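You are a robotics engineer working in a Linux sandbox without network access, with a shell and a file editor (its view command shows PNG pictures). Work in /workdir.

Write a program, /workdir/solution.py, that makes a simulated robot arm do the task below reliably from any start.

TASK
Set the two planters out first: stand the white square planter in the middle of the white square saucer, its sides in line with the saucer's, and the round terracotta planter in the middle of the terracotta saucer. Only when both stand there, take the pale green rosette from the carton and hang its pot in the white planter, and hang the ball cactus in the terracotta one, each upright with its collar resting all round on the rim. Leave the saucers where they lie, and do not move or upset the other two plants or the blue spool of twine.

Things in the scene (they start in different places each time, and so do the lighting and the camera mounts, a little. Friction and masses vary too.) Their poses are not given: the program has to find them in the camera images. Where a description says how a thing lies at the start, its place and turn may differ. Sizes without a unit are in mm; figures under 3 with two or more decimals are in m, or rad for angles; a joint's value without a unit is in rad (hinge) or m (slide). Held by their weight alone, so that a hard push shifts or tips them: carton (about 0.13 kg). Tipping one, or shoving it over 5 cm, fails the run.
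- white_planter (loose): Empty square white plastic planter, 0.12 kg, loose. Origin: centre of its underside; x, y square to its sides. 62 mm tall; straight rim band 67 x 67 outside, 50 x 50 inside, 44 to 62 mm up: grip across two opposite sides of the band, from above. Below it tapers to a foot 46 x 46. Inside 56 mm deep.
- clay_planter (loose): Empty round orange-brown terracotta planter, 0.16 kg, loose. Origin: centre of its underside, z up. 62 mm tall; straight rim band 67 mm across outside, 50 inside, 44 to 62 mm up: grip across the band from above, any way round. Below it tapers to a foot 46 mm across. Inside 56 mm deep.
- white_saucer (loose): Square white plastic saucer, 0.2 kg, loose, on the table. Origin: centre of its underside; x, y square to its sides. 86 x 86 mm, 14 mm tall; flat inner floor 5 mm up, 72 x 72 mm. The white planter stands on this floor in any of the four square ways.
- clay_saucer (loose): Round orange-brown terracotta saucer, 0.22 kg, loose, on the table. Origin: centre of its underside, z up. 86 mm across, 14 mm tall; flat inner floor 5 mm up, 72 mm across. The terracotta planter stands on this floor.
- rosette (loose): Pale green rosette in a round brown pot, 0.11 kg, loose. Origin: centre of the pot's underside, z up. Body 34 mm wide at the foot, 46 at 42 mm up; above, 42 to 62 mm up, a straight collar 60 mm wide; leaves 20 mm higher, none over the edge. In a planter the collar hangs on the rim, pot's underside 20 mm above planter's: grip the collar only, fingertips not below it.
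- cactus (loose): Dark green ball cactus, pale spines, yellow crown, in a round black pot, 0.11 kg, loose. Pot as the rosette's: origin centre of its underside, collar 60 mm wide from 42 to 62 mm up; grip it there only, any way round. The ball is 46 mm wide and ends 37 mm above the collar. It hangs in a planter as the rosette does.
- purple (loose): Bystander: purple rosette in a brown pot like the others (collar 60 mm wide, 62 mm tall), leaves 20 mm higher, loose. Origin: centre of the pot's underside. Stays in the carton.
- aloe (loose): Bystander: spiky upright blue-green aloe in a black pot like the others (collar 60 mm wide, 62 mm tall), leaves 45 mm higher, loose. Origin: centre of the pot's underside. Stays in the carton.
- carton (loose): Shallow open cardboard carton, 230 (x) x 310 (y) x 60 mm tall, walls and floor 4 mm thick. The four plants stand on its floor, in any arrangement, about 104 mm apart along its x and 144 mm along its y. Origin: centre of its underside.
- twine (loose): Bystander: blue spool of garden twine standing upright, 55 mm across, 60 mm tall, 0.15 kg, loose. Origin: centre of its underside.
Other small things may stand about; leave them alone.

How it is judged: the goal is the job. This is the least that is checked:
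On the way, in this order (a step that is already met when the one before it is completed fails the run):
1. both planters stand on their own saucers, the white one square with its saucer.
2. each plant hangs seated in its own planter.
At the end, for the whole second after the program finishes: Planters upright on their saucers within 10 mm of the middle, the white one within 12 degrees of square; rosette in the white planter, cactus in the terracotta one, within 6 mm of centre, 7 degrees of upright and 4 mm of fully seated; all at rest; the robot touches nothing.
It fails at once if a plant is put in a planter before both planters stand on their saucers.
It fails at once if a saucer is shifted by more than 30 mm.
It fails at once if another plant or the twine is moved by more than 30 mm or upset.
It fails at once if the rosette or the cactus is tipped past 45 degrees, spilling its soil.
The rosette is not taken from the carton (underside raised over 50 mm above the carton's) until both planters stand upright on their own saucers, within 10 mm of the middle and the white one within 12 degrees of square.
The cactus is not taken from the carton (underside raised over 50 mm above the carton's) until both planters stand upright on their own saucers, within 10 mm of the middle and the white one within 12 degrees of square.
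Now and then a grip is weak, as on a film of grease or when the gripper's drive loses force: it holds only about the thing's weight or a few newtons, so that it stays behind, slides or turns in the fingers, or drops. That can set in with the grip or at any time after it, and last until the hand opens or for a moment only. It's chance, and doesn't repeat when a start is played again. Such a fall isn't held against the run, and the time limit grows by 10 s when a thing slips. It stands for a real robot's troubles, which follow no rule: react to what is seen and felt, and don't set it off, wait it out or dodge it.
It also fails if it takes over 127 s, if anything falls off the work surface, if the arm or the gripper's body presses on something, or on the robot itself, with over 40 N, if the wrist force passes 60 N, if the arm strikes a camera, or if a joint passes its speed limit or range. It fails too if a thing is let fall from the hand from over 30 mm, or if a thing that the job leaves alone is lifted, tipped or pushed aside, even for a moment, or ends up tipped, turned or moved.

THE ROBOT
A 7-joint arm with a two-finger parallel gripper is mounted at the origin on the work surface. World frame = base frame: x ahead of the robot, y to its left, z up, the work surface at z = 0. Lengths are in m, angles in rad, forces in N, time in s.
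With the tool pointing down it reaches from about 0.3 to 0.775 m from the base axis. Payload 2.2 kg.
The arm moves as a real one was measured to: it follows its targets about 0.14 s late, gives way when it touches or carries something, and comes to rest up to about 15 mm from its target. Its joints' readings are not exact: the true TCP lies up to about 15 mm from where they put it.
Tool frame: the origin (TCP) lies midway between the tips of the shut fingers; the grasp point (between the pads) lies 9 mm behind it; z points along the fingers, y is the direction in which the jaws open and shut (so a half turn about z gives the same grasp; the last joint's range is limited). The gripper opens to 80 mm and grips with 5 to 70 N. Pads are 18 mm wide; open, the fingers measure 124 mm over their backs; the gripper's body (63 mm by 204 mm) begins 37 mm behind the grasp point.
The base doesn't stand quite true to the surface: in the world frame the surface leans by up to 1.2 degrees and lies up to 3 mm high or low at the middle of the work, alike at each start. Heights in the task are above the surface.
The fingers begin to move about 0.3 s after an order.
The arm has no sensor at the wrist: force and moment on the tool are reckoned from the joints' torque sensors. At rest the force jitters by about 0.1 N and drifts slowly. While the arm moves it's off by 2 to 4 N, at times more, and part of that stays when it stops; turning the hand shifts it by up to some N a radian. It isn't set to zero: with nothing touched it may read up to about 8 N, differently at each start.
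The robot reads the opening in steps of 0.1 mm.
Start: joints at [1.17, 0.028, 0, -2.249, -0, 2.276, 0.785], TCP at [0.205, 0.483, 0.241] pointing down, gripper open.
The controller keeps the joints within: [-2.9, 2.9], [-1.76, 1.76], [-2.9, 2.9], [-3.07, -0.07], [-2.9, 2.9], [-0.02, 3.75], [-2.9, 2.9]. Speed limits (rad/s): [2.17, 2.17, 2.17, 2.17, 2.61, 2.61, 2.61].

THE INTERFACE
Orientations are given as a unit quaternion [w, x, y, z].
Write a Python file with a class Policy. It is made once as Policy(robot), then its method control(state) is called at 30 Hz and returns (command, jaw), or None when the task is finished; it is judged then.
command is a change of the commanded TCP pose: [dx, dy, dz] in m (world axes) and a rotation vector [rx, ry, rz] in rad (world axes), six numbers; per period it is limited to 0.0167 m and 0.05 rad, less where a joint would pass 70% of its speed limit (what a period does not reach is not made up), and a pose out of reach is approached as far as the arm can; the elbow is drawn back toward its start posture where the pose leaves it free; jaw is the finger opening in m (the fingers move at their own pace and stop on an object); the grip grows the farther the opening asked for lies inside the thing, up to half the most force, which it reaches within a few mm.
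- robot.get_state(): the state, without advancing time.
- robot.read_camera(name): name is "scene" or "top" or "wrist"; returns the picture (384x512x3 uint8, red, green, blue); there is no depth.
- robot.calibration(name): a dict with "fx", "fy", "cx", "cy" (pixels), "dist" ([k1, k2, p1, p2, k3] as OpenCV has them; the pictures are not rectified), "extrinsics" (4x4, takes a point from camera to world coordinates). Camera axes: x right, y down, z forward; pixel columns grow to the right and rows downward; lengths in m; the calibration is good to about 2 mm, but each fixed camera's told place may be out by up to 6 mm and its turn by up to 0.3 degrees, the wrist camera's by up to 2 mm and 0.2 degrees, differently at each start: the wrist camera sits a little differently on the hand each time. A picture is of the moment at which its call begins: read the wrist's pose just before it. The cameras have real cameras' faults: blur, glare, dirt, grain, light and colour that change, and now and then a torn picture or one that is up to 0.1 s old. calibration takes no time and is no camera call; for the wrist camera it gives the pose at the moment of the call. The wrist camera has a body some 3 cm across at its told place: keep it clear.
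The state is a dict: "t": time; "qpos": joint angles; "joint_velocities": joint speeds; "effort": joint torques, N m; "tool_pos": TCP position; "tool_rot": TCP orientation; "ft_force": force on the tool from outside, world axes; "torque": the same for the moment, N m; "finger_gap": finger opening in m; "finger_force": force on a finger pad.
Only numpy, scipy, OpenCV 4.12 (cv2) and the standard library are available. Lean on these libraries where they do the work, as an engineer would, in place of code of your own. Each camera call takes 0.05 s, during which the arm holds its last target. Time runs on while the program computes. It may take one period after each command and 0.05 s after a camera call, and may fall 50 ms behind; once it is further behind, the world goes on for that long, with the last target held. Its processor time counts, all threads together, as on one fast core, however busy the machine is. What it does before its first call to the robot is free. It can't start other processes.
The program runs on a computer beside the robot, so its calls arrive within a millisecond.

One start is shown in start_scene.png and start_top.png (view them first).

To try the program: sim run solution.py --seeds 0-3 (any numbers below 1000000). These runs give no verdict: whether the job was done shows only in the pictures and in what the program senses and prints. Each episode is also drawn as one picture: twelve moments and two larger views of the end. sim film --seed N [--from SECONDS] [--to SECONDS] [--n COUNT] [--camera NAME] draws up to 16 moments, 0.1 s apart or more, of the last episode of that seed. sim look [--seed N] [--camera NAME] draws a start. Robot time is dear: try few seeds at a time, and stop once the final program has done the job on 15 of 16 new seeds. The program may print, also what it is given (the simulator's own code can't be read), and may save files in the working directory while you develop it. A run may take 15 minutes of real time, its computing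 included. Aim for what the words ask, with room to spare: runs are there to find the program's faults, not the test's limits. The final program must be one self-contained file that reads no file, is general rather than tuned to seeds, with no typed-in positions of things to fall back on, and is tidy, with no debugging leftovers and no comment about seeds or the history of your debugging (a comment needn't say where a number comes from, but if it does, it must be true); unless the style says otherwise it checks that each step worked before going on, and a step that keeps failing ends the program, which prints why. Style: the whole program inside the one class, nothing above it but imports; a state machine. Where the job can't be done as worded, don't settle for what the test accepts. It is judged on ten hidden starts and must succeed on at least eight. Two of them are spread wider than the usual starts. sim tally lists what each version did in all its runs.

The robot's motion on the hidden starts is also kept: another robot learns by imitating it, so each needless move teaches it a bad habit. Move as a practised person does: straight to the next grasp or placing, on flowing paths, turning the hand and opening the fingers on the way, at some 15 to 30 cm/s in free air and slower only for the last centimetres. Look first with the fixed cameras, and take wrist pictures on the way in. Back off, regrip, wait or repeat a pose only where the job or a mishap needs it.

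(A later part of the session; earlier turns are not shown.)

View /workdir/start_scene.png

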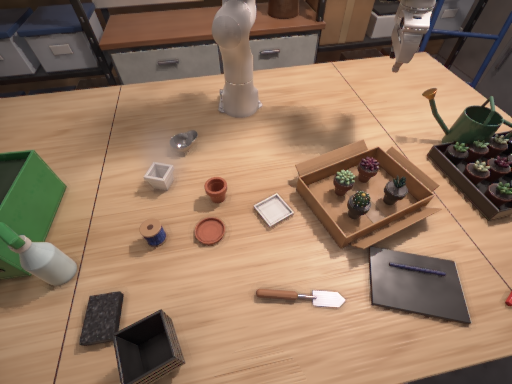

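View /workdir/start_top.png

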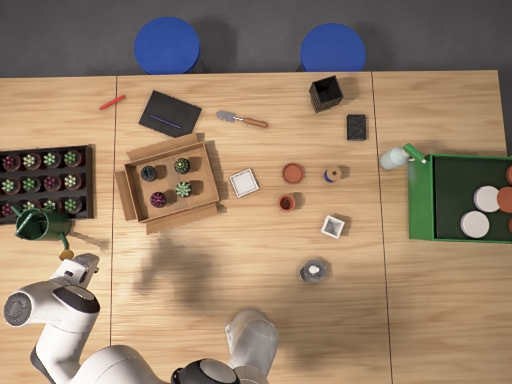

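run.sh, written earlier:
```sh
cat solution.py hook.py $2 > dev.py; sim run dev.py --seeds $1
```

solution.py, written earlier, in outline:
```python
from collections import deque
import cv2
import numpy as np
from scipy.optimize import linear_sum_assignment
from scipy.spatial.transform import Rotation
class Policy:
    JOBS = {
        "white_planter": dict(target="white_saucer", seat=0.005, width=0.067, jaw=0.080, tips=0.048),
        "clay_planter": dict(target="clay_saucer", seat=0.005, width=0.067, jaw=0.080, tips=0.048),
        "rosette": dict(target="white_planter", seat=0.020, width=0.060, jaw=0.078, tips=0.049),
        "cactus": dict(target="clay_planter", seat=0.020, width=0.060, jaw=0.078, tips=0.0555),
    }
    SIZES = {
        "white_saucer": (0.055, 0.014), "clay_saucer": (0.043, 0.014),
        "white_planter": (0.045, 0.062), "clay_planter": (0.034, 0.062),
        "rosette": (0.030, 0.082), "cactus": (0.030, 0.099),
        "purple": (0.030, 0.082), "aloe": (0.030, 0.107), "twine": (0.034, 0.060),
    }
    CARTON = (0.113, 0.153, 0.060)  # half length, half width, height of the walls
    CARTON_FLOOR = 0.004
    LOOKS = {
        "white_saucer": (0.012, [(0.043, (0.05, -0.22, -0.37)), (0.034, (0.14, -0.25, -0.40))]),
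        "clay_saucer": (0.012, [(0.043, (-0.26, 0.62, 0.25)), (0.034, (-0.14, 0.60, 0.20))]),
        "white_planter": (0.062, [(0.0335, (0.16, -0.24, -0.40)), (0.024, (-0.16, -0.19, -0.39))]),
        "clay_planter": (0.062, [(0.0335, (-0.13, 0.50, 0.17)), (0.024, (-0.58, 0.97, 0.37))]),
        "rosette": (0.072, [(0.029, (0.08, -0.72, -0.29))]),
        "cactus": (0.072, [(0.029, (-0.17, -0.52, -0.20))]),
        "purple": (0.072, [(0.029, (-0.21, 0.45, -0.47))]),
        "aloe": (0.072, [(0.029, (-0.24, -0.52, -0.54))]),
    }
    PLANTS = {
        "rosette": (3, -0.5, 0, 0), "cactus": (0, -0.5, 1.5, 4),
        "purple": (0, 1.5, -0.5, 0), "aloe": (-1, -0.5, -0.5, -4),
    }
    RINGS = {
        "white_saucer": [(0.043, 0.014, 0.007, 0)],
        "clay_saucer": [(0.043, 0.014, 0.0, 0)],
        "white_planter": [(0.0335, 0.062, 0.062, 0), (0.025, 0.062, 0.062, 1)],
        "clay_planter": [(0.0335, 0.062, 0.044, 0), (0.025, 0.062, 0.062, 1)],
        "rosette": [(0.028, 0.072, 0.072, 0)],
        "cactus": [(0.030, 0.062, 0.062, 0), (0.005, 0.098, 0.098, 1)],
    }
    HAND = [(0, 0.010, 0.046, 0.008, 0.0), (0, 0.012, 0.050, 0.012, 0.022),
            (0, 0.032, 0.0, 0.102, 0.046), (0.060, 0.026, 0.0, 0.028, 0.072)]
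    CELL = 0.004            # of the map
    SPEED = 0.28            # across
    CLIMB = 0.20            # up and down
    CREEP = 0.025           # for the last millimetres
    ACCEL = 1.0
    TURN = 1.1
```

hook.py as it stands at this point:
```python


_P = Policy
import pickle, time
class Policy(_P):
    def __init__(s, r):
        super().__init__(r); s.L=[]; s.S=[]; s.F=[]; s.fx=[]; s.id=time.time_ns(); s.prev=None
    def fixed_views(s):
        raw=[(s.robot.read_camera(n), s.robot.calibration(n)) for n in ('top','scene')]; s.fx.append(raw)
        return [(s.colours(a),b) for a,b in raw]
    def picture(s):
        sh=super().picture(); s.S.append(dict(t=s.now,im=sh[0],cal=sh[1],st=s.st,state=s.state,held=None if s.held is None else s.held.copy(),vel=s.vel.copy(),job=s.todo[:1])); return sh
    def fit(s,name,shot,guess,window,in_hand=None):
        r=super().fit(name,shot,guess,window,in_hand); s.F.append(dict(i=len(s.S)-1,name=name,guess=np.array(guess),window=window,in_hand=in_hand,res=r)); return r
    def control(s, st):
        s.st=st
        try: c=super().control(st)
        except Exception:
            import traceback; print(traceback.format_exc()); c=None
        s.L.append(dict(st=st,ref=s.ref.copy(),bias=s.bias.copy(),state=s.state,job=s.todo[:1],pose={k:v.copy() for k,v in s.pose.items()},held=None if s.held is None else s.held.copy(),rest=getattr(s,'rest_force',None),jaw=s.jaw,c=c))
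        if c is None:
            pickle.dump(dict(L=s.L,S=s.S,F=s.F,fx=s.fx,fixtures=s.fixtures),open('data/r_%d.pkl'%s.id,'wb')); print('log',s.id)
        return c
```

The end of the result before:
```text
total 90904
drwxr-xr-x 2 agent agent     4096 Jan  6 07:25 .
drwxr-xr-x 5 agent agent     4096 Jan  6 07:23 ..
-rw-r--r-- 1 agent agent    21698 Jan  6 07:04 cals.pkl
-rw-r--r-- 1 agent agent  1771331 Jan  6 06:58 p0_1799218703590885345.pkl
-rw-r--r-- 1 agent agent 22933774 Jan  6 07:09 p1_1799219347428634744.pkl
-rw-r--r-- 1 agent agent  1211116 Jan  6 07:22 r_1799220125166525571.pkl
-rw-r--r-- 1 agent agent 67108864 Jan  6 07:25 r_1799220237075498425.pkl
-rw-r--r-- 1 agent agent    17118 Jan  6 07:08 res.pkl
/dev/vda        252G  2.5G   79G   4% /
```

```bash
cd /workdir; rm data/r_*; python3 - <<'E'
s=open('hook.py').read()
s=s.replace("            pickle.dump(","            for k in range(0,len(s.S),60): pickle.dump([x.pop('im') for x in s.S[k:k+60]],open('data/i_%d_%04d.pkl'%(s.id,k),'wb'))\n            pickle.dump(")
open('hook.py','w').write(s)
E
cat > lib.py <<'E'
import pickle,glob,sys,numpy as np,cv2
from solution import Policy,Rotation
np.set_printoptions(precision=1,suppress=True,linewidth=220)
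def runs():return sorted(glob.glob('data/r_*'))
def load(k,ims=True):
    f=runs()[k];d=pickle.load(open(f,'rb'))
    if ims:
        I=sum([pickle.load(open(g,'rb')) for g in sorted(glob.glob(f.replace('r_','i_')[:-4]+'_*'))],[])
        for s,i in zip(d['S'],I):s['im']=i
    return d
U=np.array([1e3,1e3,1e3,57.3])
def pol(S):
    p=Policy(None);p.sense(S['st']);p.held=S['held'];return p
def draw(d,f,res=None,z=2):
    S=d['S'][f['i']];p=pol(S);o=cv2.resize(S['im'],None,fx=z,fy=z);r=f['res'] if res is None else res
    pose=r[0] if r else f['guess']
    P,_,_=p.outline(f['name'],pose,S['cal']['extrinsics'][:3,3]);m=p.open_view(S['cal'],f['in_hand'])
    for u in p.pixels(S['cal'],P+pose[:3]):
        if m[int(np.clip(u[1],0,383)),int(np.clip(u[0],0,511))]:cv2.circle(o,tuple((u*z+(z-1)/2).round().astype(int).tolist()),1,(0,0,255) if r else (255,0,0),-1)
    o=o[110*z:320*z,160*z:400*z].copy();cv2.putText(o,'%.1f %s %s'%(S['t'],S['state'],f['name']),(3,14),0,.5,(0,0,255));return o
def sheet(ims,n=4,f='m.png'):
    ims=ims+[ims[0]*0]*(-len(ims)%n);cv2.imwrite(f,np.vstack([np.hstack(ims[i:i+n]) for i in range(0,len(ims),n)])[...,::-1])
E
cat > fits.py <<'E'
from lib import *
d=load(int(sys.argv[1]));last=None
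for f in d['F']:
    S=d['S'][f['i']];st=S['st'];p=pol(S);inh=S['state']=='carry' and f['name']==S['job'][0]
    if len(sys.argv)>2 and f['name'] not in sys.argv[2:]:continue
    r=f['res'];key=(S['state'],S['job'][0])
    if key!=last:print(key);last=key
    if inh:print('      held',None if r is None else p.rot.inv().apply(r[0][:3]-p.tcp)*1e3);continue
    print('%.2f'%S['t'],f['name'][:9],(p.tcp-f['guess'][:3])*1e3,'v%.0f'%(np.linalg.norm(S['vel'][:3])*1e3),'est',f['guess']*U,*(('fit',(r[0]-f['guess'])*U,'sd',np.sqrt(np.diag(r[1]))[:3]*1e3) if r else ('NONE',)))
E
bash run.sh 1-2; python3 fits.py 0
```

```text
seed 1: ran (47.17 s, 0.78 s of it while the program computed)
  peaks (forces smoothed over 0.04 s; joint_speed as a share of its limit): {'wrist_N': 14.14, 'joint_speed': 0.43}
  printed:
    6.3 s: no firm grip on the white_planter
    36.7 s: the cactus slipped out of the fingers
    log 1799220374787586247
seed 2: ran (58.42 s, 0.52 s of it while the program computed)
  peaks (forces smoothed over 0.04 s; joint_speed as a share of its limit): {'wrist_N': 9.22, 'joint_speed': 0.51}
  printed:
    17.3 s: the clay_planter does not sit right on the clay_saucer
    43.9 s: the cactus does not sit right on the clay_planter
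    48.5 s: cannot see the cactus from above
    52.4 s: cannot see the cactus from above
    Gave up: the cactus is not standing anywhere in sight
    log 1799220375384054543
seed 1 drawn, picture: /workdir/pics/film_6_1.png
seed 2 drawn, picture: /workdir/pics/film_6_2.png
2 run
('reach', 'white_planter')
3.75 white_pla [-24.3  56.  125.1] v169 est [ 528.  -296.     0.    22.5] fit [ 3.2  1.5 -2.3 -1.8] sd [0.4 0.9 1.3]
3.90 white_pla [-16.6  28.6 115.9] v77 est [ 531.2 -294.5   -2.3   20.7] fit [-0.2 -0.1  0.   0. ] sd [0.4 0.5 1. ]
4.05 white_pla [ -7.2  14.5 105.2] v109 est [ 531.  -294.5   -2.3   20.7] fit [ 0.2 -0.4 -0.   0.3] sd [0.5 0.4 1. ]
4.20 white_pla [-2.1  9.9 91.8] v39 est [ 531.1 -294.8   -2.3   20.8] fit [ 0.1 -0.3 -0.6 -0. ] sd [0.5 0.4 1.1]
4.35 white_pla [-0.6  7.4 80.1] v49 est [ 531.2 -294.9   -2.6   20.8] fit [ 0.4 -0.1  0.9 -0.3] sd [0.5 0.4 1. ]
4.50 white_pla [ 0.2  4.2 72.4] v52 est [ 531.4 -295.    -2.2   20.7] fit [0.7 0.1 1.4 0. ] sd [0.5 0.4 1.2]
4.65 white_pla [ 0.4  1.8 65.9] v36 est [ 531.5 -295.    -1.9   20.7] fit [ 0.4 -0.3  0.7  0.8] sd [0.6 0.5 1.2]
4.80 white_pla [ 0.4  0.8 59.7] v25 est [ 531.6 -295.1   -1.8   20.8] fit [ 0.4 -0.   0.7  0.3] sd [0.6 0.5 1.1]
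4.95 white_pla [ 0.6  0.7 54.3] v14 est [ 531.7 -295.    -1.6   20.9] fit [-4.4 11.4 -0.4 -0.2] sd [1.7 2.3 5.1]
5.10 white_pla [ 1.   0.8 50.9] v136 est [ 531.7 -295.    -1.7   20.9] fit [ 0.5 -0.2  0.6  0.1] sd [0.6 0.9 1.4]
('search', 'white_planter')
7.72 white_pla [  0.4   1.1 140.9] v26 est [ 532.  -296.     0.    22.5] fit [-0.  -0.5 -2.7 -0.5] sd [0.6 0.4 1.3]
('reach', 'white_planter')
7.87 white_pla [ -1.8   2.8 149.1] v91 est [ 532.  -296.5   -2.7   22. ] fit [ 0.1 -0.1  0.2  0. ] sd [0.6 0.4 1.4]
8.02 white_pla [ -6.2   4.7 144. ] v167 est [ 532.1 -296.6   -2.5   22. ] fit [ 0.1  0.1  0.5 -0. ] sd [0.5 0.4 1.3]
8.17 white_pla [ -9.6   5.  126.3] v112 est [ 532.1 -296.5   -2.3   22. ] fit [ 0.4  0.4  0.5 -0.1] sd [0.5 0.3 1.1]
8.32 white_pla [-11.5   3.5 100. ] v11 est [ 532.3 -296.3   -2.    22. ] fit [1.  0.6 1.2 0.1] sd [0.4 0.3 0.8]
8.47 white_pla [-12.4   2.6  82. ] v2 est [ 532.9 -295.9   -1.4   22. ] fit [ 0.9  0.4  0.8 -0.4] sd [0.4 0.3 0.7]
8.62 white_pla [-9.2  0.6 80. ] v2 est [ 533.4 -295.7   -1.1   21.9] fit [0.9 0.4 0.6 0.1] sd [0.4 0.3 0.8]
8.77 white_pla [-4.4 -1.2 84.4] v2 est [ 533.7 -295.5   -0.9   22. ] fit [0.8 0.1 0.2 0.4] sd [0.4 0.3 0.9]
8.92 white_pla [-1.3 -1.4 87.3] v2 est [ 533.9 -295.5   -0.9   22. ] fit [ 1.5  0.2  0.5 -1.6] sd [0.4 0.3 1. ]
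9.07 white_pla [-0.4 -0.6 88.3] v2 est [ 534.2 -295.5   -0.9   21.9] fit [1.  0.1 0.1 0.5] sd [0.4 0.3 1.1]
9.22 white_pla [-0.5 -0.1 87.9] v40 est [ 534.4 -295.4   -0.9   21.9] fit [ 0.9  0.1 -0.7  0.1] sd [0.4 0.3 1.1]
9.37 white_pla [-1.3  0.6 84.9] v10 est [ 534.6 -295.4   -1.    21.9] fit [ 1.1 -0.  -0.6 -0.1] sd [0.4 0.4 1. ]
9.52 white_pla [-1.7  0.9 80.1] v65 est [ 534.8 -295.4   -1.    21.9] fit [ 1.2 -0.2 -0.9 -0.1] sd [0.3 0.4 1. ]
9.67 white_pla [-2.1  1.5 72.6] v45 est [ 535.  -295.4   -1.    21.9] fit [ 1.2 -0.3 -1.1  0.2] sd [0.3 0.4 0.8]
9.82 white_pla [-2.8  1.  64. ] v32 est [ 535.1 -295.5   -1.1   21.9] fit [ 1.2  0.1 -1.2  0.2] sd [0.4 0.5 0.9]
9.97 white_pla [-2.2  0.1 57.2] v25 est [ 535.4 -295.5   -1.3   21.9] fit [ 0.9 -0.2 -0.2  0.4] sd [0.5 0.4 0.9]
10.12 white_pla [-0.6  0.7 52.4] v10 est [ 535.7 -295.5   -1.4   22. ] fit [ 0.9 -0.4 -0.1  0.2] sd [0.5 0.5 1. ]
('carry', 'white_planter')
11.90 white_sau [-52.5 -32.  156.6] v168 est [ 688. -152.    0.   45.] fit [1.9 7.7 2.4 5.2] sd [0.9 1.1 3.3]
      held [ 0.5 -1.3 47.4]
12.05 white_sau [-33.5 -24.5 139.5] v125 est [ 689.9 -144.3    2.3   50.1] fit [ 11.1 -10.8   2.5  -0.2] sd [0.8 0.8 3. ]
      held [ 1.  -1.7 47.1]
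12.20 white_sau [-27.2  -5.4 126.4] v109 est [ 699.6 -153.7    4.    49.8] fit [-10.4   8.6   0.9   0.3] sd [0.8 1.  3.3]
      held [ 0.8 -2.1 47.3]
12.35 white_sau [ -4.9 -11.8 118. ] v90 est [ 689.5 -145.2    4.    50.1] fit [-0.6  0.3  0.3  0.2] sd [1.  1.  3.7]
      held [ 0.6 -2.  47.6]
12.50 white_sau [ -2.  -10.9 106.2] v100 est [ 689.2 -145.     4.2   50.1] fit [-0.7  0.8 -0.1 -0.4] sd [1.  1.2 3.5]
      held [ 1.1 -2.5 47.5]
12.65 white_sau [-2.6 -7.8 91.8] v70 est [ 688.9 -144.7    4.3   50.1] fit [-0.1  0.2 -0.9  0.2] sd [0.9 1.  3. ]
      held [ 1.5 -2.5 47.8]
12.80 white_sau [-2.2 -4.7 78.7] v50 est [ 688.9 -144.7    4.    50.1] fit [-0.1 -0.1 -0.9  0.2] sd [1.  1.  3.2]
      held [ 1.6 -2.8 47.3]
12.95 white_sau [-1.7 -2.6 69. ] v35 est [ 689.  -144.7    3.8   50.2] fit [ 0.1 -0.  -0.6 -0.3] sd [0.9 0.9 2.7]
      held [ 1.3 -2.5 47.5]
13.10 white_sau [-1.2 -1.8 63. ] v25 est [ 689.  -144.8    3.7   50.1] fit [-0.2  0.2 -0.7 -0. ] sd [0.9 0.9 2.6]
      held [ 1.1 -2.3 47.5]
13.25 white_sau [-0.8 -1.9 59.4] v25 est [ 688.9 -144.7    3.6   50.1] fit [ 0.2 -0.  -0.7 -0.2] sd [1.1 1.1 3.4]
      held [ 1.  -2.2 47.1]
13.40 white_sau [-0.6 -1.9 56.4] v25 est [ 689.  -144.8    3.5   50.1] fit [ 0.1 -0.1 -0.1 -0.2] sd [1.  1.1 3.2]
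      held [ 0.8 -2.3 47.3]
13.55 white_sau [-0.6 -1.8 52.9] v25 est [ 689.  -144.8    3.5   50. ] fit [-0.1  0.6 -0.9 -0.7] sd [1.  1.1 3.1]
      held [ 1.1 -2.4 46.8]
13.70 white_sau [-0.3 -2.  50.3] v25 est [ 688.9 -144.7    3.4   49.9] fit [ 0.2 -0.1  0.3 -0.1] sd [1. 1. 3.]
      held [ 0.5 -2.4 47.2]
13.85 white_sau [-0.1 -2.  50.3] v6 est [ 689.  -144.7    3.3   49.9] fit [ 0.2  0.5  0.4 -0.4] sd [1.  1.1 3. ]
      held [ 0.6 -2.1 47.2]
14.00 white_sau [-0.1 -2.  50.3] v2 est [ 689.  -144.6    3.3   49.9] fit [ 0.5  0.5  0.4 -0.5] sd [1. 1. 3.]
      held [ 0.7 -2.1 46.9]
14.15 white_sau [-0.  -2.1 50.3] v1 est [ 689.  -144.6    3.3   49.8] NONE
      held [ 0.5 -2.3 47.4]
14.30 white_sau [ 0.1 -2.2 50.3] v0 est [ 689.  -144.6    3.3   49.8] fit [ 0.1  0.  -0.1 -0.2] sd [1. 1. 3.]
      held [ 0.5 -2.1 47.2]
('check', 'white_planter')
14.85 white_pla [-2.1 -1.  46.7] v33 est [ 691.  -145.5    6.3  -40. ] fit [ 0.1 -0.3  0.5  1.2] sd [0.6 0.4 0.9]
14.97 white_pla [-2.4 -0.4 46.1] v140 est [ 691.1 -145.8    6.7  -39. ] fit [ 0.  -0.2  0.1  0.2] sd [0.6 0.4 1. ]
('reach', 'clay_planter')
15.58 clay_plan [ 61.7  19.5 121.9] v165 est [ 584. -196.    0.    0.] fit [ 5.   4.2 -4.7 -0. ] sd [3.  0.6 5.4]
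15.73 clay_plan [ 23.2   0.4 120.4] v74 est [ 589.4 -191.8   -4.    -0. ] fit [1.9 0.7 4.3 0. ] sd [0.9 0.4 1.7]
15.88 clay_plan [  2.9  -0.3 104.3] v12 est [ 591.1 -191.2   -0.1   -0. ] fit [ 0.3 -0.   0.7  0. ] sd [0.7 0.3 1.5]
16.03 clay_plan [-2.9  6.1 95.3] v98 est [ 591.3 -191.2    0.3    0. ] fit [-0.2  0.2  0.5 -0. ] sd [0.6 0.3 1.1]
16.18 clay_plan [-5.2  8.5 90. ] v18 est [ 591.2 -191.1    0.5   -0. ] fit [ 0.2  0.2  0.9 -0. ] sd [0.5 0.3 1.1]
16.33 clay_plan [-5.6  8.6 84.1] v8 est [ 591.3 -191.1    0.9   -0. ] fit [-0.1  0.1 -0.3 -0. ] sd [0.5 0.3 1.1]
16.48 clay_plan [-5.8  8.1 80.8] v2 est [ 591.2 -191.     0.8   -0. ] fit [-0.4 -0.3 -1.8  0. ] sd [0.5 0.3 1.1]
16.63 clay_plan [-5.6  6.7 80.3] v18 est [ 591.2 -191.1    0.4   -0. ] fit [-0.4 -0.4 -1.6  0. ] sd [0.5 0.3 1.1]
16.78 clay_plan [-4.3  4.5 78.9] v49 est [ 591.1 -191.2    0.1   -0. ] fit [-0.7 -0.3 -1.8 -0. ] sd [0.5 0.3 1.1]
16.93 clay_plan [-2.8  2.4 72.2] v42 est [ 591.  -191.3   -0.2   -0. ] fit [-0.5 -0.3 -1.5 -0. ] sd [0.5 0.3 1.2]
17.08 clay_plan [-1.6  1.  62.4] v30 est [ 590.9 -191.3   -0.5   -0. ] fit [-0.6 -0.2 -1.4  0. ] sd [0.5 0.3 1.3]
17.23 clay_plan [-0.4 -0.1 54.2] v25 est [ 590.8 -191.3   -0.6   -0. ] fit [-0.9  0.1 -1.9 -0. ] sd [0.7 0.3 1.9]
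('carry', 'clay_planter')
18.82 clay_sauc [ 19.  -48.5 157.3] v174 est [568. -76.   0.   0.] fit [-2.6  9.3 -6.5 -0. ] sd [1.3 2.5 6.4]
      held None
18.97 clay_sauc [  9.2 -24.8 148.9] v139 est [565.6 -67.3  -4.8  -0. ] fit [ 1.5 -3.   6.2  0. ] sd [1.  1.4 5.5]
      held None
19.12 clay_sauc [ -1.8  -8.  130.2] v140 est [566.7 -69.6  -0.9  -0. ] fit [ 1.3 -1.   2.9  0. ] sd [0.7 0.7 3.7]
      held [-1.6 -2.3 50.8]
19.27 clay_sauc [ -7.6  -4.2 112.9] v94 est [567.6 -70.4   0.9  -0. ] fit [ 1.  -0.4  1.5  0. ] sd [0.8 0.6 3. ]
      held [-1.9 -2.1 50.8]
19.42 clay_sauc [-8.4 -3.6 94.9] v20 est [568.1 -70.6   1.7  -0. ] fit [ 1. -0.  1. -0.] sd [0.9 0.6 2.7]
      held [-2.3 -1.8 51.4]
19.57 clay_sauc [-9.3 -3.5 81.9] v2 est [568.5 -70.5   2.1  -0. ] fit [ 0.3 -0.   1.5 -0. ] sd [0.7 0.6 2.6]
      held [-2.1 -1.9 51.1]
19.72 clay_sauc [-7.  -3.9 79.2] v12 est [568.7 -70.5   2.5  -0. ] fit [-0.2 -0.1  1.   0. ] sd [0.7 0.7 2.9]
      held [-2.  -1.8 50.8]
19.87 clay_sauc [-3.  -3.8 81.4] v50 est [568.6 -70.6   2.7  -0. ] fit [-0.1 -0.3  1.2 -0. ] sd [0.7 0.7 3.4]
      held None
20.02 clay_sauc [-1.6 -3.  78.3] v35 est [568.5 -70.6   2.9  -0. ] fit [-0.5  0.3  1.1  0. ] sd [0.8 0.8 3.7]
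      held None
20.17 clay_sauc [-0.7 -2.3 70.6] v25 est [568.4 -70.6   3.   -0. ] fit [0.2 0.1 1.7 0. ] sd [0.7 0.6 3.2]
      held None
20.32 clay_sauc [ 0.3 -2.3 63. ] v25 est [568.5 -70.6   3.2  -0. ] fit [-0.2 -0.4  1.4 -0. ] sd [0.7 0.6 3.7]
      held [ 2.6 -3.7 41.9]
20.47 clay_sauc [ 1.5 -2.5 57.7] v25 est [568.4 -70.7   3.5  -0. ] fit [-0.1 -0.3  2.3 -0. ] sd [0.7 0.6 3.6]
      held None
20.62 clay_sauc [ 2.2 -2.7 54. ] v25 est [568.4 -70.7   3.7  -0. ] fit [-0.1 -0.1  1.7 -0. ] sd [0.7 0.6 3.4]
      held None
20.77 clay_sauc [ 2.2 -2.7 50.3] v14 est [568.4 -70.7   4.   -0. ] fit [-0.  -0.3  1.2 -0. ] sd [0.7 0.6 3.4]
      held None
20.92 clay_sauc [ 2.7 -2.8 48.4] v3 est [568.4 -70.8   4.3  -0. ] fit [ 0.2 -1.5  2.5  0. ] sd [0.8 0.7 4.2]
      held None
21.07 clay_sauc [ 2.8 -2.7 48.1] v0 est [568.4 -71.    4.6  -0. ] fit [1.2 0.3 0.4 0. ] sd [0.7 0.6 3.4]
      held None
21.22 clay_sauc [ 2.7 -2.7 47.9] v0 est [568.5 -71.    4.8  -0. ] fit [ 0.1 -0.6  2.3  0. ] sd [0.8 0.6 4.2]
      held None
21.37 clay_sauc [ 2.7 -2.6 47.5] v0 est [568.5 -71.1   5.1   0. ] fit [ 0.5  0.4 -0.4 -0. ] sd [0.7 0.7 3.4]
      held None
21.52 clay_sauc [ 2.6 -2.6 47.5] v0 est [568.6 -71.    5.2   0. ] fit [-0.2  0.  -1.5  0. ] sd [0.7 0.6 3.2]
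      held None
21.67 clay_sauc [ 2.6 -2.5 47.5] v0 est [568.6 -71.1   5.1   0. ] fit [ 0.1 -0.3  1.7  0. ] sd [0.8 0.7 4.2]
      held None
21.82 clay_sauc [ 2.6 -2.5 47.3] v0 est [568.6 -71.1   5.4   0. ] fit [-0.2  0.1  0.1  0. ] sd [0.9 0.9 5.4]
      held None
21.97 clay_sauc [ 2.6 -2.5 47.1] v0 est [568.6 -71.1   5.5   0. ] fit [ 0.7 -0.8  6.2  0. ] sd [0.8 0.8 5. ]
      held None
22.12 clay_sauc [ 2.6 -2.4 46.9] v0 est [568.6 -71.2   5.8   0. ] fit [ 0.7 -1.5  3.5 -0. ] sd [0.9 0.8 4.8]
      held None
('check', 'clay_planter')
22.60 clay_plan [ 1.2 -2.4 50.4] v33 est [569.9 -71.4   1.9 -16.2] NONE
22.72 clay_plan [ 1.  -2.5 50.2] v140 est [569.9 -71.4   1.9 -16.2] NONE
22.83 clay_plan [ 1.8 -2.6 50.8] v140 est [569.9 -71.4   1.9 -16.2] NONE
22.95 clay_plan [ 4.4 -3.  57.2] v89 est [569.9 -71.4   1.9 -16.2] fit [0.6 0.3 2.1 0. ] sd [1.2 0.4 2.4]
23.07 clay_plan [ 6.2 -3.9 70.4] v35 est [569.9 -71.1   2.6 -16.2] fit [0.7 0.1 1.3 0. ] sd [0.9 0.3 1.9]
('reach', 'rosette')
24.12 rosette [ 29.8 -45.5 141.5] v172 est [420. 128.   4.   0.] fit [-5.  -0.9 -4.6  0. ] sd [1.2 0.5 2.2]
24.27 rosette [ 18.1 -25.4 137.6] v94 est [415.1 127.1  -0.4   0. ] fit [ 0.5 -1.3 -0.3 -0. ] sd [0.9 0.5 1.8]
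24.42 rosette [  7.  -14.  130.3] v120 est [415.6 126.   -0.5  -0. ] fit [ 0.1 -0.7  0.4 -0. ] sd [0.8 0.6 1.7]
24.57 rosette [ -0.2  -9.6 121.8] v33 est [415.6 125.6  -0.2  -0. ] fit [-0.3 -0.9 -1.4 -0. ] sd [0.7 0.6 1.6]
24.72 rosette [ -3.7  -6.2 112.4] v89 est [415.5 125.1  -0.7  -0. ] fit [ 0.2 -0.2  0.4 -0. ] sd [0.6 0.6 1.5]
24.87 rosette [-4.7 -3.3 97.9] v71 est [415.6 125.1  -0.6  -0. ] fit [ 0.3 -1.  -4.3 -0. ] sd [0.6 0.6 1.7]
25.02 rosette [-6.6 -2.9 81.7] v0 est [415.7 124.9  -1.2  -0. ] fit [1.5 1.3 2.6 0. ] sd [0.4 0.6 1.5]
25.17 rosette [-6.1 -2.8 70.2] v2 est [416.4 125.3  -0.6  -0. ] fit [ 0.5  0.2  0.1 -0. ] sd [0.5 0.6 1.8]
25.32 rosette [-2.4 -1.4 67.2] v46 est [416.6 125.4  -0.6  -0. ] fit [-0.2 -0.4 -1.1 -0. ] sd [0.7 0.8 2.4]
25.47 rosette [ 0.3 -0.3 65.3] v33 est [416.5 125.4  -0.7  -0. ] fit [-0.1 -0.1 -1.2  0. ] sd [0.7 1.1 2.8]
25.62 rosette [ 0.5  0.  60.8] v25 est [416.5 125.4  -0.8  -0. ] fit [0.2 1.2 1.7 0. ] sd [0.9 1.4 3.5]
25.77 rosette [ 0.1  0.  55.2] v10 est [416.5 125.5  -0.8  -0. ] NONE
('carry', 'rosette')
28.45 white_pla [-44.4  43.8 151.6] v168 est [ 691.1 -145.8    6.8  -38.9] fit [-3.6 -1.3 -1.  -0.4] sd [0.5 1.3 2.2]
      held None
28.60 white_pla [-21.   23.4 141.4] v69 est [ 688.4 -146.5    6.5  -39.2] fit [-0.7 -1.7 -2.  -0.5] sd [0.6 1.6 3.6]
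      held None
28.75 white_pla [ -7.6  12.4 132.3] v39 est [ 688.1 -147.2    6.3  -39.6] fit [-0.9  1.5  4.7  0.8] sd [0.7 1.2 3.1]
      held None
28.90 white_pla [ -0.    6.8 125.1] v125 est [ 687.6 -146.9    7.2  -39.2] fit [-0.1 -0.9 -0.1  0.5] sd [0.8 1.  2.9]
      held None
29.05 white_pla [  0.9   5.7 116.4] v88 est [ 687.7 -147.2    7.2  -39.1] fit [-0.1 -1.3 -1.7  0.8] sd [0.8 1.  2.7]
      held None
29.20 white_pla [ -0.3   5.  103.3] v62 est [ 687.8 -147.5    6.9  -38.9] fit [ 0.2 -1.1 -0.8  0.9] sd [0.7 1.1 2.6]
      held None
29.35 white_pla [-0.3  3.4 90.3] v44 est [ 687.8 -147.8    6.9  -38.8] fit [ 0.5 -0.6 -0.4  1. ] sd [0.7 0.8 1.9]
      held None
29.50 white_pla [ 0.3  1.7 81.2] v31 est [ 688.  -147.9    6.8  -38.6] NONE
      held None
29.65 white_pla [ 1.3  0.8 75.9] v25 est [ 688.  -147.9    6.8  -38.6] fit [ 1.  -0.   0.5  1.2] sd [0.7 0.7 1.5]
      held None
29.80 white_pla [ 1.5  0.4 72.7] v25 est [ 688.3 -147.8    6.9  -38.4] fit [0.5 0.  0.2 0.7] sd [0.7 0.7 1.5]
      held None
29.95 white_pla [ 1.7 -0.1 70. ] v25 est [ 688.4 -147.8    6.9  -38.3] NONE
      held None
30.10 white_pla [ 2.  -0.1 66.6] v25 est [ 688.4 -147.8    6.9  -38.3] NONE
      held None
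30.25 white_pla [ 2.1  0.1 62.6] v10 est [ 688.4 -147.8    6.9  -38.3] NONE
      held None
30.40 white_pla [ 2.7  0.  62.5] v2 est [ 688.4 -147.8    6.9  -38.3] NONE
      held None
30.55 white_pla [ 2.8  0.  62.5] v1 est [ 688.4 -147.8    6.9  -38.3] NONE
      held None
30.70 white_pla [ 2.9  0.  62.5] v0 est [ 688.4 -147.8    6.9  -38.3] NONE
      held None
30.85 white_pla [ 2.9  0.  62.5] v0 est [ 688.4 -147.8    6.9  -38.3] NONE
      held None
31.00 white_pla [ 3.   0.1 62.5] v0 est [ 688.4 -147.8    6.9  -38.3] NONE
      held None
31.15 white_pla [ 3.   0.1 62.4] v0 est [ 688.4 -147.8    6.9  -38.3] NONE
      held None
('check', 'rosette')
31.70 rosette [ 0.8  0.2 47.8] v33 est [ 691.2 -147.9   21.1   43.6] NONE
31.82 rosette [-0.3  0.9 46.4] v140 est [ 691.2 -147.9   21.1   43.6] NONE
31.93 rosette [-0.2  1.2 47. ] v140 est [ 691.2 -147.9   21.1   43.6] NONE
32.05 rosette [ 2.3  0.8 54.5] v140 est [ 691.2 -147.9   21.1   43.6] NONE
32.17 rosette [ 4.   0.7 70.4] v107 est [ 691.2 -147.9   21.1   43.6] fit [-1.8  0.8 -0.7 -0. ] sd [0.9 1.1 3.3]
32.28 rosette [ 5.9  0.1 91.5] v45 est [ 689.9 -147.1   21.    43.6] fit [-0.3 -0.3 -1.6 -0. ] sd [0.7 0.8 2.4]
('reach', 'cactus')
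34.00 cactus [ 31.1 -51.3 144.9] v178 est [432. 224.   4.   0.] fit [-5.1  1.5  3.5  0. ] sd [2.2 0.6 3.4]
34.15 cactus [ 19.2 -31.2 133.7] v99 est [426.8 225.5   7.3   0. ] fit [ 1.8  0.1 -3.5 -0. ] sd [1.3 0.4 2.3]
34.30 cactus [  7.2 -18.7 132.2] v85 est [428.5 225.6   4.6  -0. ] fit [ 0.1  0.2 -1.   0. ] sd [1.1 0.5 2.1]
34.45 cactus [  1.4 -13.9 128. ] v82 est [428.6 225.8   4.    0. ] fit [-0.2  0.2 -0.9  0. ] sd [1.  0.5 2. ]
34.60 cactus [ -1.9 -11.5 116.6] v9 est [428.5 225.9   3.7   0. ] fit [-0.2  0.1 -0.4  0. ] sd [1.  0.5 1.8]
34.75 cactus [ -4.   -9.3 105.2] v3 est [428.5 226.    3.5   0. ] fit [-0.4  0.2 -0.7  0. ] sd [0.8 0.4 1.5]
34.90 cactus [-5.1 -7.4 99.5] v22 est [428.3 226.1   3.3   0. ] fit [-1.3 -0.7  3.5 -0. ] sd [0.9 0.6 1.7]
35.05 cactus [-3.8 -4.9 96.7] v72 est [428.1 225.9   3.6   0. ] fit [-0.5  0.2 -1.6  0. ] sd [0.8 0.5 1.7]
35.20 cactus [-2.3 -3.  89.9] v56 est [428.  226.    3.3   0. ] fit [-0.5 -0.1 -0.1 -0. ] sd [0.7 0.6 2.1]
35.35 cactus [-1.5 -1.6 78.2] v39 est [427.8 225.9   3.3   0. ] fit [-0.3  0.  -0.3 -0. ] sd [0.6 0.5 1.8]
35.50 cactus [-0.5 -0.6 67.3] v27 est [427.7 225.9   3.3   0. ] fit [-0.3 -0.   0.1 -0. ] sd [0.6 0.6 1.6]
35.65 cactus [ 0.7  0.1 60.2] v23 est [427.6 225.9   3.3   0. ] fit [-0.1  0.3  0.8  0. ] sd [0.7 0.7 2.2]
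('search', 'cactus')
37.77 cactus [ -1.7  -2.5 141.3] v8 est [428. 228.   0.   0.] fit [ 1.2 -0.5  3.  -0. ] sd [1.  0.6 2.2]
('reach', 'cactus')
37.92 cactus [ -2.7  -2.  143.4] v109 est [429.2 227.5   3.   -0. ] fit [-0.1 -0.2  0.1  0. ] sd [1.  0.6 2.4]
38.07 cactus [ -3.3  -2.  142.8] v62 est [429.1 227.4   3.1  -0. ] fit [0.2 0.1 0.1 0. ] sd [0.9 0.6 2.3]
38.22 cactus [ -4.9  -2.4 135.3] v123 est [429.2 227.4   3.1   0. ] fit [-0.2 -0.  -0.1 -0. ] sd [1.  0.6 2.2]
38.37 cactus [ -4.8  -1.8 117.2] v86 est [429.1 227.4   3.1   0. ] fit [-0.5  0.  -0.2 -0. ] sd [0.9 0.6 1.7]
38.52 cactus [-5.6 -2.1 94.8] v60 est [429.  227.4   3.   -0. ] fit [-1.  -0.4  1.6  0. ] sd [0.7 0.6 1.4]
38.67 cactus [-5.8 -2.4 77. ] v1 est [428.6 227.3   3.6   0. ] NONE
38.82 cactus [-3.7 -1.5 69.7] v39 est [428.6 227.3   3.6   0. ] fit [-0.5  0.2 -0.3 -0. ] sd [0.6 0.5 1.6]
38.97 cactus [-0.8 -0.1 67.8] v27 est [428.4 227.4   3.4   0. ] fit [-0.4  0.1  0.2  0. ] sd [0.6 0.5 1.6]
39.12 cactus [ 0.3  0.5 65. ] v23 est [428.3 227.4   3.5   0. ] fit [-0.2  0.1 -1.1  0. ] sd [0.6 0.6 1.9]
39.27 cactus [ 0.1  0.6 61.2] v6 est [428.3 227.5   3.3   0. ] fit [-0.1  0.2 -0.   0. ] sd [0.7 0.7 2.2]
('carry', 'cactus')
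41.82 clay_plan [-33.8  56.4 166.3] v175 est [570.2 -71.    3.1 -16.2] fit [-2.  -1.4  2.2 -0. ] sd [0.7 1.7 2.7]
      held [ 0.  -1.8 70.9]
41.97 clay_plan [-17.3  32.2 149. ] v81 est [568.8 -72.3   4.3 -16.2] fit [0.3 1.7 4.1 0. ] sd [0.9 2.4 4.5]
      held None
42.12 clay_plan [ -5.7  16.2 143.1] v38 est [569.  -72.2   4.6 -16.2] NONE
      held None
42.27 clay_plan [  0.8   8.1 142.8] v37 est [569.  -72.2   4.6 -16.2] NONE
      held [-0.  -2.5 71.6]
42.42 clay_plan [  1.9   4.8 141.9] v105 est [569.  -72.2   4.6 -16.2] NONE
      held [-0.4 -2.3 72.6]
42.57 clay_plan [  1.4   3.3 135.4] v72 est [569.  -72.2   4.6 -16.2] NONE
      held None
42.72 clay_plan [  1.6   1.3 122.5] v51 est [569.  -72.2   4.6 -16.2] NONE
      held None
42.87 clay_plan [  1.3  -0.6 109.4] v36 est [569.  -72.2   4.6 -16.2] NONE
      held None
43.02 clay_plan [  1.2  -1.6 100.8] v25 est [569.  -72.2   4.6 -16.2] fit [10.7  7.3 -5.2 -0. ] sd [1.2 0.7 6.6]
      held None
43.17 clay_plan [ 0.  -3.  97.1] v25 est [570.4 -70.8   4.  -16.2] fit [ 9.5  5.8 -5.9 -0. ] sd [1.2 0.6 5.4]
      held None
43.32 clay_plan [-7.3 -7.3 97.2] v128 est [578.5 -65.6   2.1 -16.2] fit [ 1.4  1.1 -1.3 -0. ] sd [0.9 0.7 4.9]
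      held None
43.47 clay_plan [ -1.4  -5.7 102.3] v43 est [579.  -65.3   1.8 -16.2] fit [ 2.3  1.   1.3 -0. ] sd [1.7 0.9 8.1]
      held None
43.62 clay_plan [  4.2  -4.6 109.7] v63 est [579.3 -65.2   1.6 -16.2] NONE
      held None
43.77 clay_plan [  5.1  -3.3 110.4] v44 est [579.3 -65.2   1.6 -16.2] NONE
      held None
43.92 clay_plan [  3.8  -2.5 108.6] v31 est [579.3 -65.2   1.6 -16.2] NONE
      held [-1.6 -1.8 73.4]
44.07 clay_plan [  1.2  -2.5 104.1] v25 est [579.3 -65.2   1.6 -16.2] NONE
      held None
44.22 clay_plan [-0.7 -2.6 99.3] v25 est [579.3 -65.2   1.6 -16.2] fit [ 2.8  1.5  2.6 -0. ] sd [1.2 1.  7.1]
      held [ 1.4 -0.9 82. ]
44.37 clay_plan [-1.5 -2.9 95.2] v25 est [579.7 -64.9   1.5 -16.2] NONE
      held [ 1.7 -0.9 80.1]
44.52 clay_plan [-1.3 -2.6 91.3] v4 est [579.7 -64.9   1.5 -16.2] NONE
      held [ 2.7 -1.  77.7]
('check', 'cactus')
45.03 cactus [ 0.3 -1.  79.7] v33 est [579.2 -64.8  11.3  25.9] fit [-7.8 -7.2  3.7  0. ] sd [1.  0.8 2.9]
45.15 cactus [ 5.2  4.6 77.6] v140 est [574.7 -69.5  13.6  25.9] fit [ 0.5  0.4  0.5 -0. ] sd [0.8 0.6 2.3]
```

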